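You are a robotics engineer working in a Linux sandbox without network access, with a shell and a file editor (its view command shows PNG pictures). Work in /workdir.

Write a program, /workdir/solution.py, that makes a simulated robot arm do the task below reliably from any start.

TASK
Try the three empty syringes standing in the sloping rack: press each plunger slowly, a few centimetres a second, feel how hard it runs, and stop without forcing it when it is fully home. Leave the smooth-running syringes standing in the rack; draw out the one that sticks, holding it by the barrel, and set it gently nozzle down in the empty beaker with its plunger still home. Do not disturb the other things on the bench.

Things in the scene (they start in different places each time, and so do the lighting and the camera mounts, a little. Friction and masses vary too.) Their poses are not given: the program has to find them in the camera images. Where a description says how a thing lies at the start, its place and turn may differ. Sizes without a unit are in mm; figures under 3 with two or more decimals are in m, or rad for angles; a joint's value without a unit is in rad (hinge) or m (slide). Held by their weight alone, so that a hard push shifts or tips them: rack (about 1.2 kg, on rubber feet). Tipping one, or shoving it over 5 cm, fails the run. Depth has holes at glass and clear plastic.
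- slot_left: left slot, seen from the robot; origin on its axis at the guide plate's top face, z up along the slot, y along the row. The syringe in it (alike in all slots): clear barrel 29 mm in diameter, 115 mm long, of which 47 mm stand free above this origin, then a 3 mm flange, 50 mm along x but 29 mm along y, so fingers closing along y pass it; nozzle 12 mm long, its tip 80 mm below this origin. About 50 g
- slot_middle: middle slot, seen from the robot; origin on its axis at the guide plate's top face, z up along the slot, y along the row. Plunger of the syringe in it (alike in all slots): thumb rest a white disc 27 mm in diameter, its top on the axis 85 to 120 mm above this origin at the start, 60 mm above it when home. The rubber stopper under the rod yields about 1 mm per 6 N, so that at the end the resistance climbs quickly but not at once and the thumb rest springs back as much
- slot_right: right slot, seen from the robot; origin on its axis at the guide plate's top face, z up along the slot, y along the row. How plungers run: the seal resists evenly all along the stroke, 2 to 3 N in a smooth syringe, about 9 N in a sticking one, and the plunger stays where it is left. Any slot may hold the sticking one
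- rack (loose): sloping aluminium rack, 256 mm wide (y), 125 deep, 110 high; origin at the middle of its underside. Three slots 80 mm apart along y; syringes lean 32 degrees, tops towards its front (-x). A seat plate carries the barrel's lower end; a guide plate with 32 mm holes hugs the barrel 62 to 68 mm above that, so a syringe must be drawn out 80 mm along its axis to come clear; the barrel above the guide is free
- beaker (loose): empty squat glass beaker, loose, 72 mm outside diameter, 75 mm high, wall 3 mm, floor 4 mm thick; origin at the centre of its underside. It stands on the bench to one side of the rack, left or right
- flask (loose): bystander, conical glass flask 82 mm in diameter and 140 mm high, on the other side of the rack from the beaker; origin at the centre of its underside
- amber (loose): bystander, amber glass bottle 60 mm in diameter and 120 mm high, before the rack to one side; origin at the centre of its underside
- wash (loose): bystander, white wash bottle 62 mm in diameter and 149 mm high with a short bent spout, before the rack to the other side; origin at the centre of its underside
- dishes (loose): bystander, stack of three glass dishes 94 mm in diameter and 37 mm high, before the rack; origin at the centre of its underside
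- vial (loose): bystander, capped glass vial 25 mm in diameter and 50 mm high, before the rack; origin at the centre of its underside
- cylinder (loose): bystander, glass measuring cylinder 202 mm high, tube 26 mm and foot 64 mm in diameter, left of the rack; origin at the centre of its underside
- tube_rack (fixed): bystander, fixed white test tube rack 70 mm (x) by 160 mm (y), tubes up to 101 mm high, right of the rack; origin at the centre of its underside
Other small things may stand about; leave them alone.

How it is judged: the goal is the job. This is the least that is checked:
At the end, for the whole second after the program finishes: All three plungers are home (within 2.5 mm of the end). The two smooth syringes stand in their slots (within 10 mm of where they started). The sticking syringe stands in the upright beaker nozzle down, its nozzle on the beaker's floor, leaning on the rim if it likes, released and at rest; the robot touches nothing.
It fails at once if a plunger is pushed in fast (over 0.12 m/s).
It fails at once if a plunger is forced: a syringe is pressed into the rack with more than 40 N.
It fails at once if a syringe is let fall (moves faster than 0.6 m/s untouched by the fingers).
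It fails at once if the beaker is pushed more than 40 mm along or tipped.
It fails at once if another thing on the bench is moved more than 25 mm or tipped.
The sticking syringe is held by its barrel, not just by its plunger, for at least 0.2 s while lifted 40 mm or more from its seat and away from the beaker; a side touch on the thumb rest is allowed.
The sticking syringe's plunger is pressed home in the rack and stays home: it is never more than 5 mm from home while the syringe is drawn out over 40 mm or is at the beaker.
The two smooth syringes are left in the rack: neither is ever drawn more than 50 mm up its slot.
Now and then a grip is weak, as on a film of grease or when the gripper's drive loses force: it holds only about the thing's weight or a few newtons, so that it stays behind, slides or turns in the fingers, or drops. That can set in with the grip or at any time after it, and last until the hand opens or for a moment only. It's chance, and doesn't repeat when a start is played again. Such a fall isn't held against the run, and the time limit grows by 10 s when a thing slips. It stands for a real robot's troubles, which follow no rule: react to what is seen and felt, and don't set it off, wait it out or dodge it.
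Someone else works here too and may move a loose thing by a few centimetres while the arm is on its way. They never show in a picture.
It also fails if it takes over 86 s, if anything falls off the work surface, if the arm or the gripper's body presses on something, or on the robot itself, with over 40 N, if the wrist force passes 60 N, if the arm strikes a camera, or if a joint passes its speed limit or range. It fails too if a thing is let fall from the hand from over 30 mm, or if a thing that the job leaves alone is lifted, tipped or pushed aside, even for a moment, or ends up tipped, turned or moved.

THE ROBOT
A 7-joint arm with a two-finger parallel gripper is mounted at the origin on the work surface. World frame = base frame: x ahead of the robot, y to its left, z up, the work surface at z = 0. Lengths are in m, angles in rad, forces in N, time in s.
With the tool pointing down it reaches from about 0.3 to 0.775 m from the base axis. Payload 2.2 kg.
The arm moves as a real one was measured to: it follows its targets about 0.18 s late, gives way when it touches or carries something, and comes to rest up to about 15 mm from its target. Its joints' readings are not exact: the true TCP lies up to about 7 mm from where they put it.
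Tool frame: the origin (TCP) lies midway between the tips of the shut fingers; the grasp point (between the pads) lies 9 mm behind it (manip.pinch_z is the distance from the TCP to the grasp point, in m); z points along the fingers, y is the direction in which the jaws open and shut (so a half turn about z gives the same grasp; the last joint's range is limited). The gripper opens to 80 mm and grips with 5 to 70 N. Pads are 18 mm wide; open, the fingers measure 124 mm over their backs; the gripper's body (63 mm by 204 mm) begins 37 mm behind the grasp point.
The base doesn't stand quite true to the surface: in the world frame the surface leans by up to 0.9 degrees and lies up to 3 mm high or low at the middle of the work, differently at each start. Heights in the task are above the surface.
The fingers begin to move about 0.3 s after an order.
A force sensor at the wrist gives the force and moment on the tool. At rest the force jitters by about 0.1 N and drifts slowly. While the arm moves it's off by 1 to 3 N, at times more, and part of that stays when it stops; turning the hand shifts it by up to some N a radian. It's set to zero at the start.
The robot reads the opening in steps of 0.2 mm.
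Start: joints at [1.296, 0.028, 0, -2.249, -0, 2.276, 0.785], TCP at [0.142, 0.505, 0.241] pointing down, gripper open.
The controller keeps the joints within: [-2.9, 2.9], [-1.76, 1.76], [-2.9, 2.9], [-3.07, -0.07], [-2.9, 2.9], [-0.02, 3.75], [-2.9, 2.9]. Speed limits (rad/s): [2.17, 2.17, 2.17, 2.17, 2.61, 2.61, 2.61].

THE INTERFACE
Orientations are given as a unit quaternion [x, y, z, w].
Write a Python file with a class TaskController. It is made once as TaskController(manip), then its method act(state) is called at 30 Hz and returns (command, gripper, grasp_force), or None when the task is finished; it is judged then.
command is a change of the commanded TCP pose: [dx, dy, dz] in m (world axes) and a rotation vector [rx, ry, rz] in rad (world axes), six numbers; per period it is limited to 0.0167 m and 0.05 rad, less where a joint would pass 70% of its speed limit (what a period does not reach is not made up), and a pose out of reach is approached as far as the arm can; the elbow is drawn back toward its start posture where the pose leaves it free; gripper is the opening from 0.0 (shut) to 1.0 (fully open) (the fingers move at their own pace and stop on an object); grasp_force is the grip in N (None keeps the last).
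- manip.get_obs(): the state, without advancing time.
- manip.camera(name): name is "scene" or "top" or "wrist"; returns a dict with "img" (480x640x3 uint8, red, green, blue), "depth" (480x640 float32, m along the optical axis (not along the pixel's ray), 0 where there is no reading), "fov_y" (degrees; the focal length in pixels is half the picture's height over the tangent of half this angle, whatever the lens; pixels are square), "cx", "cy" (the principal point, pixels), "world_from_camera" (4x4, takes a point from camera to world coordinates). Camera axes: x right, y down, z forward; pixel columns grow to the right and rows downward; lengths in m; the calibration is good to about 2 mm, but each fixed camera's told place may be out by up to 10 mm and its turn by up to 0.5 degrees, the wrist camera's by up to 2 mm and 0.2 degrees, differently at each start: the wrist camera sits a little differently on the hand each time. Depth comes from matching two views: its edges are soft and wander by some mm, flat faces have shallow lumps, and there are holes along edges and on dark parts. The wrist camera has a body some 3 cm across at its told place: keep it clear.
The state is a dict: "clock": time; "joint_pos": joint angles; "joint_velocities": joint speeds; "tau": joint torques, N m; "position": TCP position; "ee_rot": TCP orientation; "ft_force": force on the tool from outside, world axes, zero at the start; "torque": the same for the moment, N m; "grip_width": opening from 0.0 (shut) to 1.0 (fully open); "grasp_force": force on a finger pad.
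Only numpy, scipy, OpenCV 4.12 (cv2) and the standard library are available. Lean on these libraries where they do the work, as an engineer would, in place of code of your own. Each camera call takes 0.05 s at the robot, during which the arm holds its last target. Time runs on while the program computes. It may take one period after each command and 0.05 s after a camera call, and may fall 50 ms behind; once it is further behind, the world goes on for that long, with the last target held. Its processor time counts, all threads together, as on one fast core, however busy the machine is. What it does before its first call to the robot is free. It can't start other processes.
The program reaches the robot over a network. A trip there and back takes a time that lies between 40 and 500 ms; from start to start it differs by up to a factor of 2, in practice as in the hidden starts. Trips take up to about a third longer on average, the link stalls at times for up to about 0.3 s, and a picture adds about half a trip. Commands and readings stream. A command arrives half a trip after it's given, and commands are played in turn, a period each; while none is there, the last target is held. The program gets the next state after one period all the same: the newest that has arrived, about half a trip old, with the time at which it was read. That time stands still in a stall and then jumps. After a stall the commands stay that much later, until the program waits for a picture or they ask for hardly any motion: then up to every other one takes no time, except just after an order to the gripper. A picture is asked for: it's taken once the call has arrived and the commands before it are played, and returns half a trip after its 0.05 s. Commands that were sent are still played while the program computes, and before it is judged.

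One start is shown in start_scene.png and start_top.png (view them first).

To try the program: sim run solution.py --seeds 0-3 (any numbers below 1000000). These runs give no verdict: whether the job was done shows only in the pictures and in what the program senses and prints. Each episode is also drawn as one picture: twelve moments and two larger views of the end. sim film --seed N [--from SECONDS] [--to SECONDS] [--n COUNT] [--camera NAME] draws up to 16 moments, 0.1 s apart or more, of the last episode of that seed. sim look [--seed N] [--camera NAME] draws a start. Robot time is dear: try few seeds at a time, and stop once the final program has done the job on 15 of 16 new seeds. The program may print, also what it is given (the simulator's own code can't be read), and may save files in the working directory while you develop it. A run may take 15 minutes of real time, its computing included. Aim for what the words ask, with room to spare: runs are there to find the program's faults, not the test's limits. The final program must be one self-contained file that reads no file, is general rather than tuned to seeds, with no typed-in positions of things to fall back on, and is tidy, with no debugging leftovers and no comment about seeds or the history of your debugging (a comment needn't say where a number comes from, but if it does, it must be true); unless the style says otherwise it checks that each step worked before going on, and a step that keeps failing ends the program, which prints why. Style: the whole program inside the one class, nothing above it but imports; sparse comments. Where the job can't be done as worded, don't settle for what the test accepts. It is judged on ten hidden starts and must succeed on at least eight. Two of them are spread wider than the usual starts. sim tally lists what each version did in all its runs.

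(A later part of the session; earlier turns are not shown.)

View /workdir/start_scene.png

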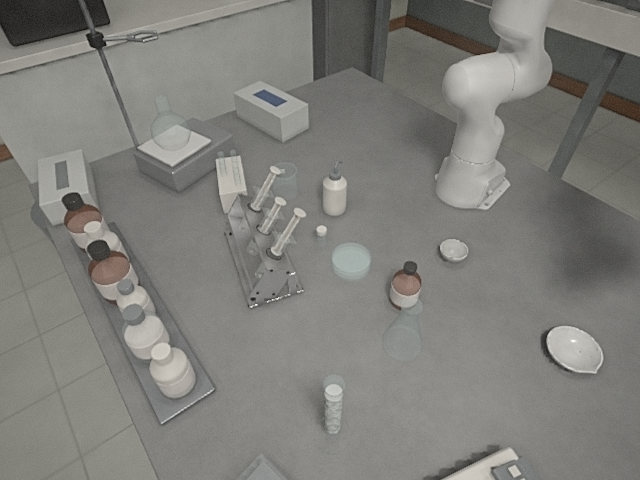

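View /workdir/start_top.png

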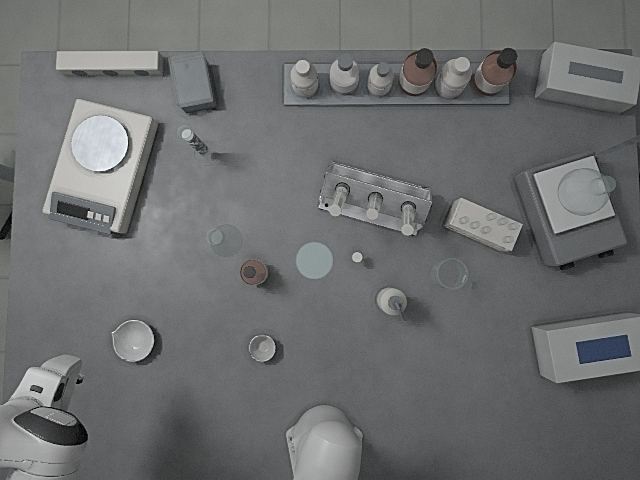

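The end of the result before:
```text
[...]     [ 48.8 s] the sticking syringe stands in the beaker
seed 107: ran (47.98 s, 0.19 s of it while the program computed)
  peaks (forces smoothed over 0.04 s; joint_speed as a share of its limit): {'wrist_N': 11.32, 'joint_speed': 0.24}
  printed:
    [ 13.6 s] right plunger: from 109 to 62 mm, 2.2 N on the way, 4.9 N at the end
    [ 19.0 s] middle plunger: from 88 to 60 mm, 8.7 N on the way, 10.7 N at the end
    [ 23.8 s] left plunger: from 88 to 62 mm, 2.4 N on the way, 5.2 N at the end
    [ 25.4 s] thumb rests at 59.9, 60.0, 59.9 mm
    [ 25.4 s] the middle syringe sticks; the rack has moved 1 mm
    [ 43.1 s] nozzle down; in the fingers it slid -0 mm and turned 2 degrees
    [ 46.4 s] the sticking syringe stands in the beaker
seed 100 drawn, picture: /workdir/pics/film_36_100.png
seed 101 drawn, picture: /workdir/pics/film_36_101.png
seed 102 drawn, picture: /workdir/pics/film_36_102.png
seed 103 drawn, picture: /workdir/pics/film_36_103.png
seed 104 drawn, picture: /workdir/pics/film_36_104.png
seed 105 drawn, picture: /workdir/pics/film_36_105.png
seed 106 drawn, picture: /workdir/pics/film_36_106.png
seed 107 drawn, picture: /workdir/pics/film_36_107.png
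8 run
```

```bash
cd /workdir; cat > mont.py <<'E'
import cv2,sys,numpy as np
rows=[]
for f in sys.argv[1:]:
    im=cv2.imread(f);a=im[:225,:300];b=im[450:675,900:1200]
    mix=np.dstack([cv2.cvtColor(a,6),cv2.cvtColor(b,6),cv2.cvtColor(b,6)])
    rows.append(np.hstack([cv2.resize(mix[30:200,20:260],(480,340),interpolation=cv2.INTER_CUBIC),cv2.resize(im[675:],(906,340),interpolation=cv2.INTER_AREA)]))
cv2.imwrite('a.png',np.vstack(rows[:4]));cv2.imwrite('b.png',np.vstack(rows[4:]))
E
python3 mont.py pics/film_36_10?.png
```

View /workdir/a.png

View /workdir/b.png

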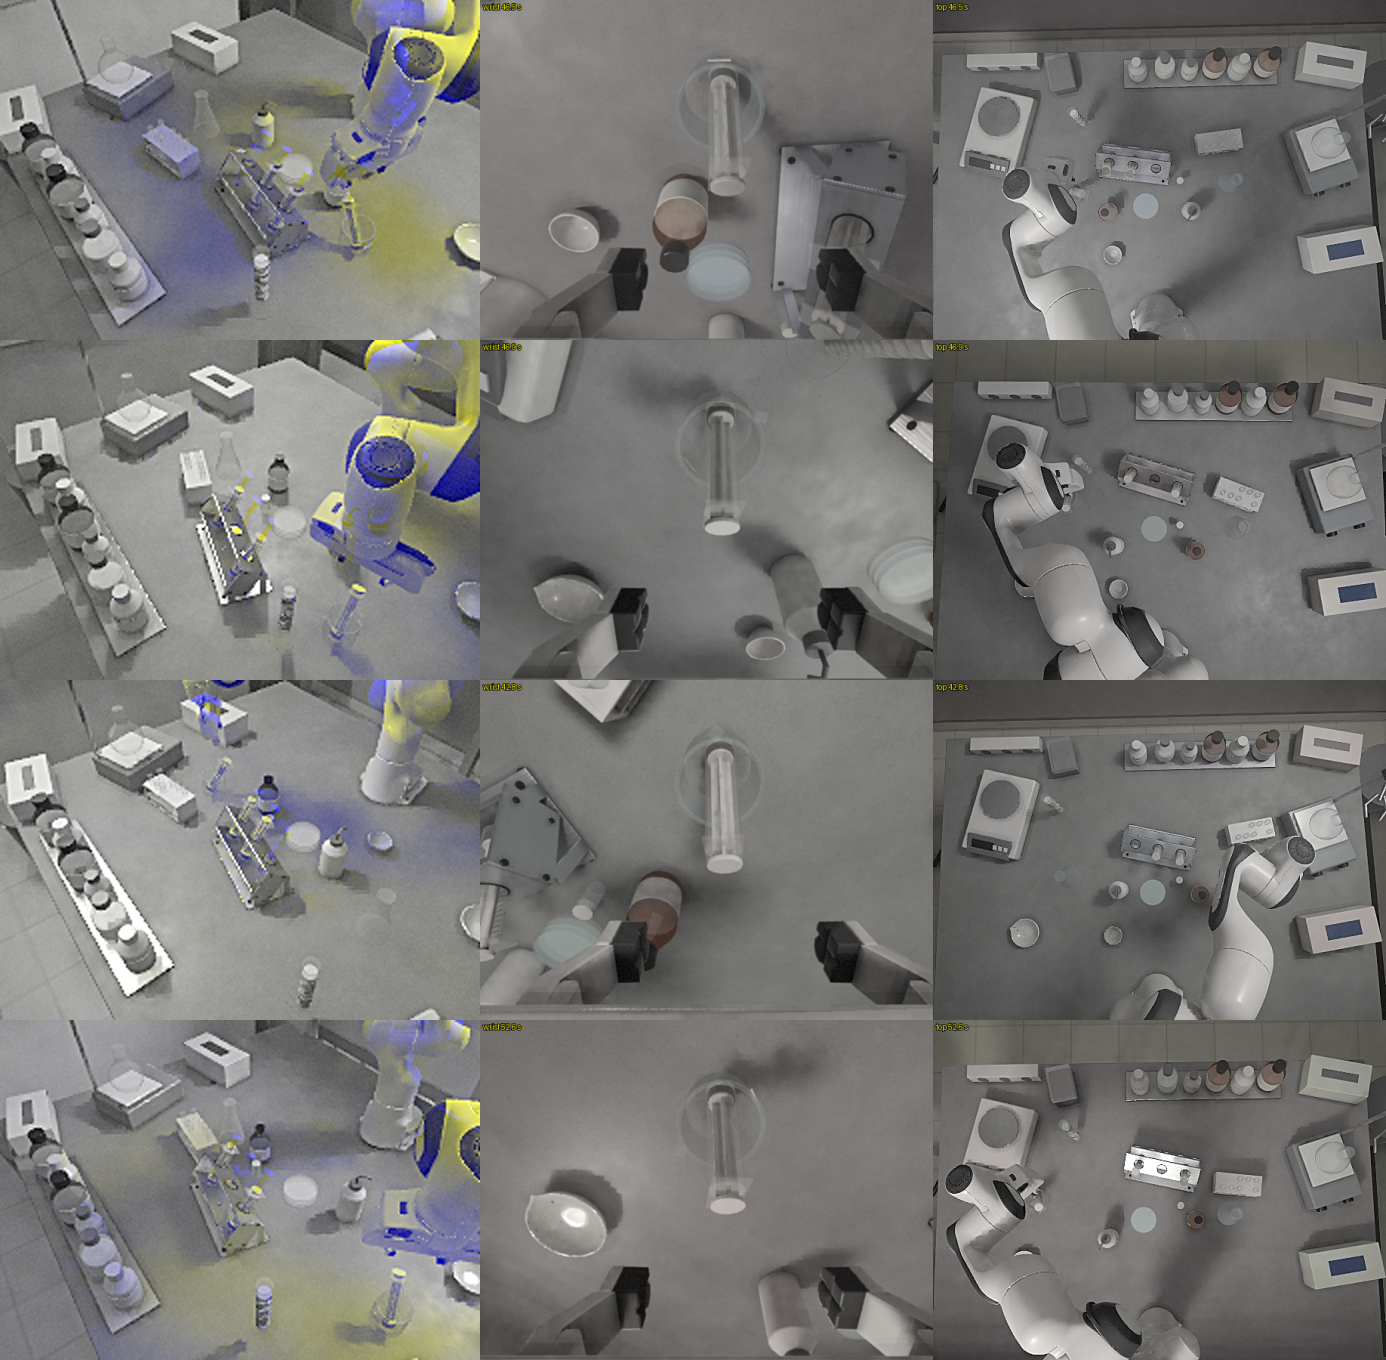

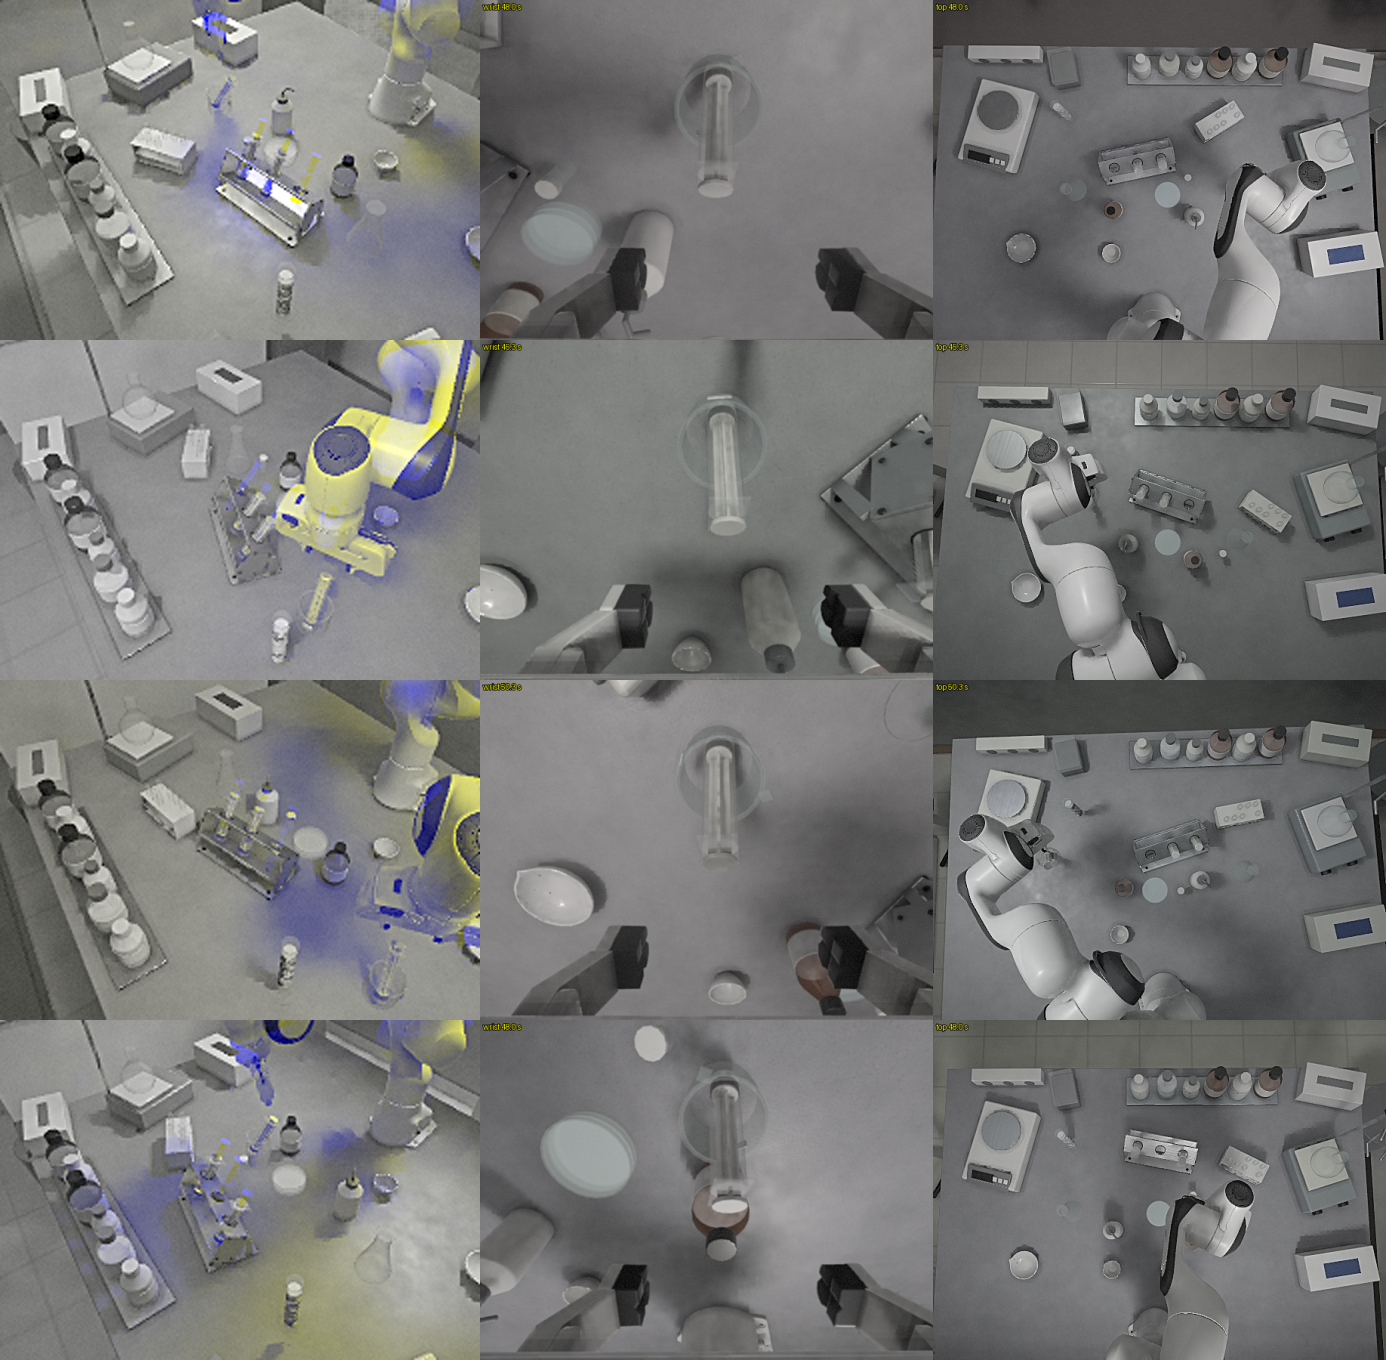

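```bash
cd /workdir; sim film --seed 107 --from 40.5 --to 47.5 --n 12 --camera wrist; sim run solution.py --seeds 108-115; ls pics | grep part
```

View /workdir/pics/part_2_107.png

```text
picture: /workdir/pics/part_2_107.png
seed 108: ran (44.54 s, 0.22 s of it while the program computed)
  peaks (forces smoothed over 0.04 s; joint_speed as a share of its limit): {'wrist_N': 12.34, 'joint_speed': 0.25}
  printed:
    [  8.6 s] left plunger: from 117 to 61 mm, 2.9 N on the way, 5.0 N at the end
    [ 14.6 s] middle plunger: from 90 to 59 mm, 8.9 N on the way, 11.7 N at the end
    [ 20.2 s] right plunger: from 95 to 61 mm, 1.6 N on the way, 4.1 N at the end
    [ 21.9 s] thumb rests at 59.7, 59.8, 59.8 mm
    [ 21.9 s] the middle syringe sticks; the rack has moved 0 mm
    [ 39.4 s] nozzle down; in the fingers it slid 2 mm and turned 2 degrees
    [ 43.0 s] the sticking syringe stands in the beaker
seed 109: ran (49.31 s, 0.25 s of it while the program computed)
  peaks (forces smoothed over 0.04 s; joint_speed as a share of its limit): {'wrist_N': 11.55, 'joint_speed': 0.25}
  printed:
    [ 11.8 s] left plunger: from 97 to 61 mm, 2.4 N on the way, 4.5 N at the end
    [ 19.0 s] right plunger: from 115 to 61 mm, 1.8 N on the way, 5.4 N at the end
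    [ 24.7 s] middle plunger: from 88 to 60 mm, 8.9 N on the way, 11.0 N at the end
    [ 26.2 s] thumb rests at 59.7, 59.8, 59.7 mm
    [ 26.2 s] the middle syringe sticks; the rack has moved 0 mm
    [ 44.1 s] nozzle down; in the fingers it slid 1 mm and turned 1 degrees
    [ 47.8 s] the sticking syringe stands in the beaker
seed 110: ran (47.3 s, 0.2 s of it while the program computed)
  peaks (forces smoothed over 0.04 s; joint_speed as a share of its limit): {'wrist_N': 11.7, 'joint_speed': 0.47}
  printed:
    [ 12.1 s] left plunger: from 95 to 58 mm, 8.8 N on the way, 11.0 N at the end
    [ 18.4 s] right plunger: from 107 to 60 mm, 2.8 N on the way, 5.3 N at the end
    [ 24.1 s] middle plunger: from 90 to 60 mm, 2.2 N on the way, 4.2 N at the end
    [ 25.7 s] thumb rests at 59.9, 59.8, 59.9 mm
    [ 25.7 s] the left syringe sticks; the rack has moved 2 mm
    [ 42.3 s] nozzle down; in the fingers it slid 0 mm and turned 1 degrees
    [ 45.8 s] the sticking syringe stands in the beaker
seed 111: ran (53.58 s, 0.22 s of it while the program computed)
  peaks (forces smoothed over 0.04 s; joint_speed as a share of its limit): {'wrist_N': 12.78, 'joint_speed': 0.27}
  printed:
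    [  9.4 s] right plunger: from 117 to 61 mm, 2.7 N on the way, 5.1 N at the end
    [ 14.9 s] left plunger: from 99 to 61 mm, 1.8 N on the way, 4.0 N at the end
    [ 21.2 s] middle plunger: from 94 to 59 mm, 8.7 N on the way, 11.5 N at the end
    [ 22.8 s] thumb rests at 59.9, 59.7, 59.8 mm
    [ 22.8 s] the middle syringe sticks; the rack has moved 1 mm
    [ 28.1 s] the grip is not firm (slid -0 mm), putting the syringe back
    [ 48.3 s] nozzle down; in the fingers it slid 1 mm and turned 1 degrees
    [ 52.0 s] the sticking syringe stands in the beaker
seed 112: ran (46.25 s, 0.29 s of it while the program computed)
  peaks (forces smoothed over 0.04 s; joint_speed as a share of its limit): {'wrist_N': 13.17, 'joint_speed': 0.3}
  printed:
    [  7.4 s] left plunger: from 93 to 59 mm, 9.0 N on the way, 11.9 N at the end
    [ 14.1 s] right plunger: from 116 to 61 mm, 2.8 N on the way, 4.9 N at the end
    [ 19.4 s] middle plunger: from 86 to 61 mm, 2.0 N on the way, 6.1 N at the end
    [ 20.8 s] thumb rests at 59.8, 59.7, 59.8 mm
    [ 20.8 s] the left syringe sticks; the rack has moved 2 mm
    [ 41.2 s] nozzle down; in the fingers it slid 3 mm and turned 2 degrees
    [ 44.7 s] the sticking syringe stands in the beaker
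seed 113: ran (42.86 s, 0.24 s of it while the program computed)
  peaks (forces smoothed over 0.04 s; joint_speed as a share of its limit): {'wrist_N': 12.04, 'joint_speed': 0.27}
  printed:
    [  8.5 s] right plunger: from 112 to 60 mm, 8.9 N on the way, 11.0 N at the end
    [ 13.8 s] middle plunger: from 88 to 62 mm, 2.9 N on the way, 5.1 N at the end
    [ 18.8 s] left plunger: from 92 to 62 mm, 2.0 N on the way, 4.7 N at the end
    [ 20.4 s] thumb rests at 59.7, 59.7, 59.6 mm
    [ 20.4 s] the right syringe sticks; the rack has moved 1 mm
    [ 37.8 s] nozzle down; in the fingers it slid 2 mm and turned 2 degrees
    [ 41.3 s] the sticking syringe stands in the beaker
seed 114: ran (43.03 s, 0.23 s of it while the program computed)
  peaks (forces smoothed over 0.04 s; joint_speed as a share of its limit): {'wrist_N': 13.13, 'joint_speed': 0.29}
  printed:
    [  8.1 s] right plunger: from 106 to 60 mm, 9.0 N on the way, 11.3 N at the end
    [ 14.0 s] left plunger: from 103 to 62 mm, 2.9 N on the way, 5.4 N at the end
    [ 18.9 s] middle plunger: from 87 to 62 mm, 1.8 N on the way, 4.1 N at the end
    [ 20.3 s] thumb rests at 59.8, 60.0, 60.2 mm
    [ 20.3 s] the right syringe sticks; the rack has moved 1 mm
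    [ 38.1 s] nozzle down; in the fingers it slid 0 mm and turned 1 degrees
    [ 41.5 s] the sticking syringe stands in the beaker
seed 115: ran (43.83 s, 0.22 s of it while the program computed)
  peaks (forces smoothed over 0.04 s; joint_speed as a share of its limit): {'wrist_N': 12.74, 'joint_speed': 0.3}
  printed:
    [  7.9 s] right plunger: from 97 to 62 mm, 2.8 N on the way, 5.9 N at the end
    [ 13.7 s] middle plunger: from 89 to 61 mm, 9.1 N on the way, 12.1 N at the end
    [ 18.8 s] left plunger: from 90 to 62 mm, 2.0 N on the way, 5.6 N at the end
    [ 20.4 s] thumb rests at 59.9, 59.6, 59.6 mm
    [ 20.4 s] the middle syringe sticks; the rack has moved 1 mm
    [ 38.9 s] nozzle down; in the fingers it slid 1 mm and turned 2 degrees
    [ 42.2 s] the sticking syringe stands in the beaker
seed 108 drawn, picture: /workdir/pics/film_44_108.png
seed 109 drawn, picture: /workdir/pics/film_44_109.png
seed 110 drawn, picture: /workdir/pics/film_44_110.png
seed 111 drawn, picture: /workdir/pics/film_44_111.png
seed 112 drawn, picture: /workdir/pics/film_44_112.png
seed 113 drawn, picture: /workdir/pics/film_44_113.png
seed 114 drawn, picture: /workdir/pics/film_44_114.png
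seed 115 drawn, picture: /workdir/pics/film_44_115.png
8 run
part_0_14.png
part_1_7.png
part_2_107.png
```

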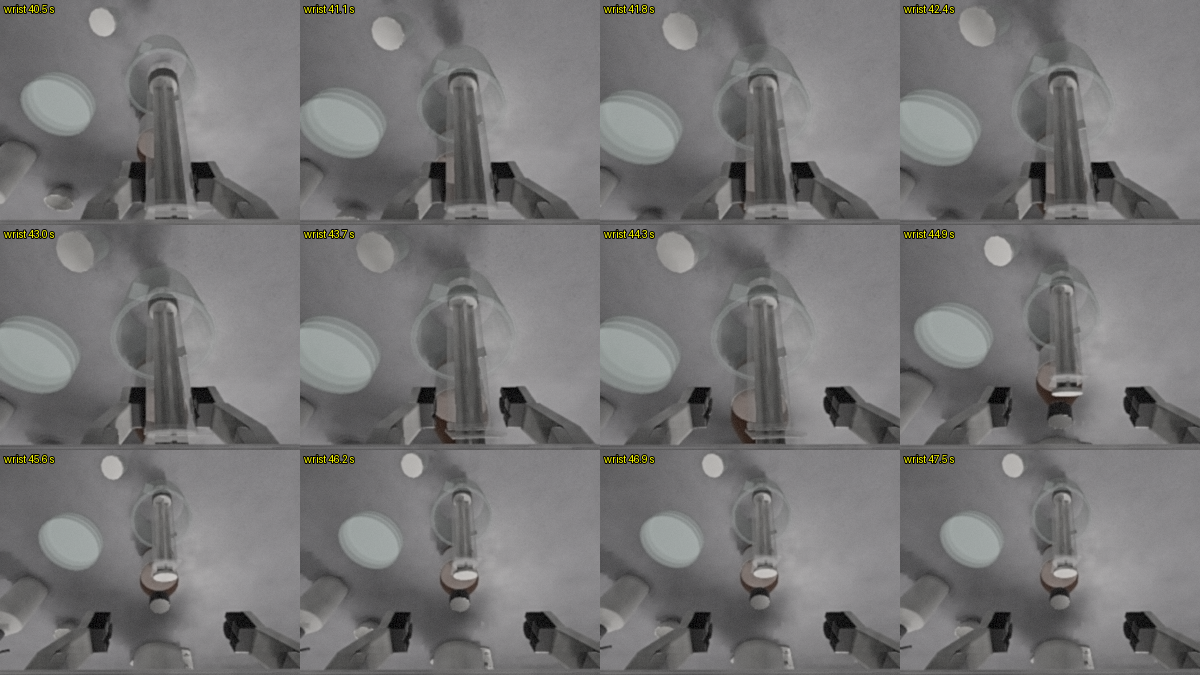

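```bash
cd /workdir; python3 mont.py pics/film_44_1??.png; sim tally | tail -25; grep -n "dbg\|DBG\|seed" solution.py; wc -l solution.py; awk 'length>115' solution.py
```

View /workdir/a.png

View /workdir/b.png

```text
version 1, probe0.py: 6 runs, on seeds 0-5; peak wrist force 0 N, highest fall 0 mm, largest shift of a thing to be left alone 0 mm
version 2, probe1.py: 2 runs, on seeds 1-2; peak wrist force 25 N, highest fall 0 mm, largest shift of a thing to be left alone 12 mm
version 3, dev.py: 2 runs, on seeds 1-2; peak wrist force 16 N, highest fall 0 mm, largest shift of a thing to be left alone 3 mm
version 4, dev.py: 4 runs, on seeds 3-6; peak wrist force 16 N, highest fall 0 mm, largest shift of a thing to be left alone 8 mm
version 5, dev.py: 6 runs, on seeds 7-12; peak wrist force 16 N, highest fall 0 mm, largest shift of a thing to be left alone 8 mm
version 6, dev.py: 3 runs, on seeds 6-7,9; peak wrist force 12 N, highest fall 0 mm, largest shift of a thing to be left alone 4 mm
version 7, dev.py: 1 runs, on seeds 13; peak wrist force 13 N, highest fall 0 mm, largest shift of a thing to be left alone 1 mm
version 8, dev.py: 2 runs, on seeds 14-15; peak wrist force 12 N, highest fall 84 mm, largest shift of a thing to be left alone 72 mm
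version 9, dev.py: 1 runs, on seeds 16; peak wrist force 12 N, highest fall 9 mm, largest shift of a thing to be left alone 2 mm
version 10, dev.py: 1 runs, on seeds 17; peak wrist force 13 N, highest fall 10 mm, largest shift of a thing to be left alone 1 mm
version 11, solution.py as it stands: 16 runs, on seeds 100-115; peak wrist force 16 N, highest fall 0 mm, largest shift of a thing to be left alone 6 mm
663 solution.py
```

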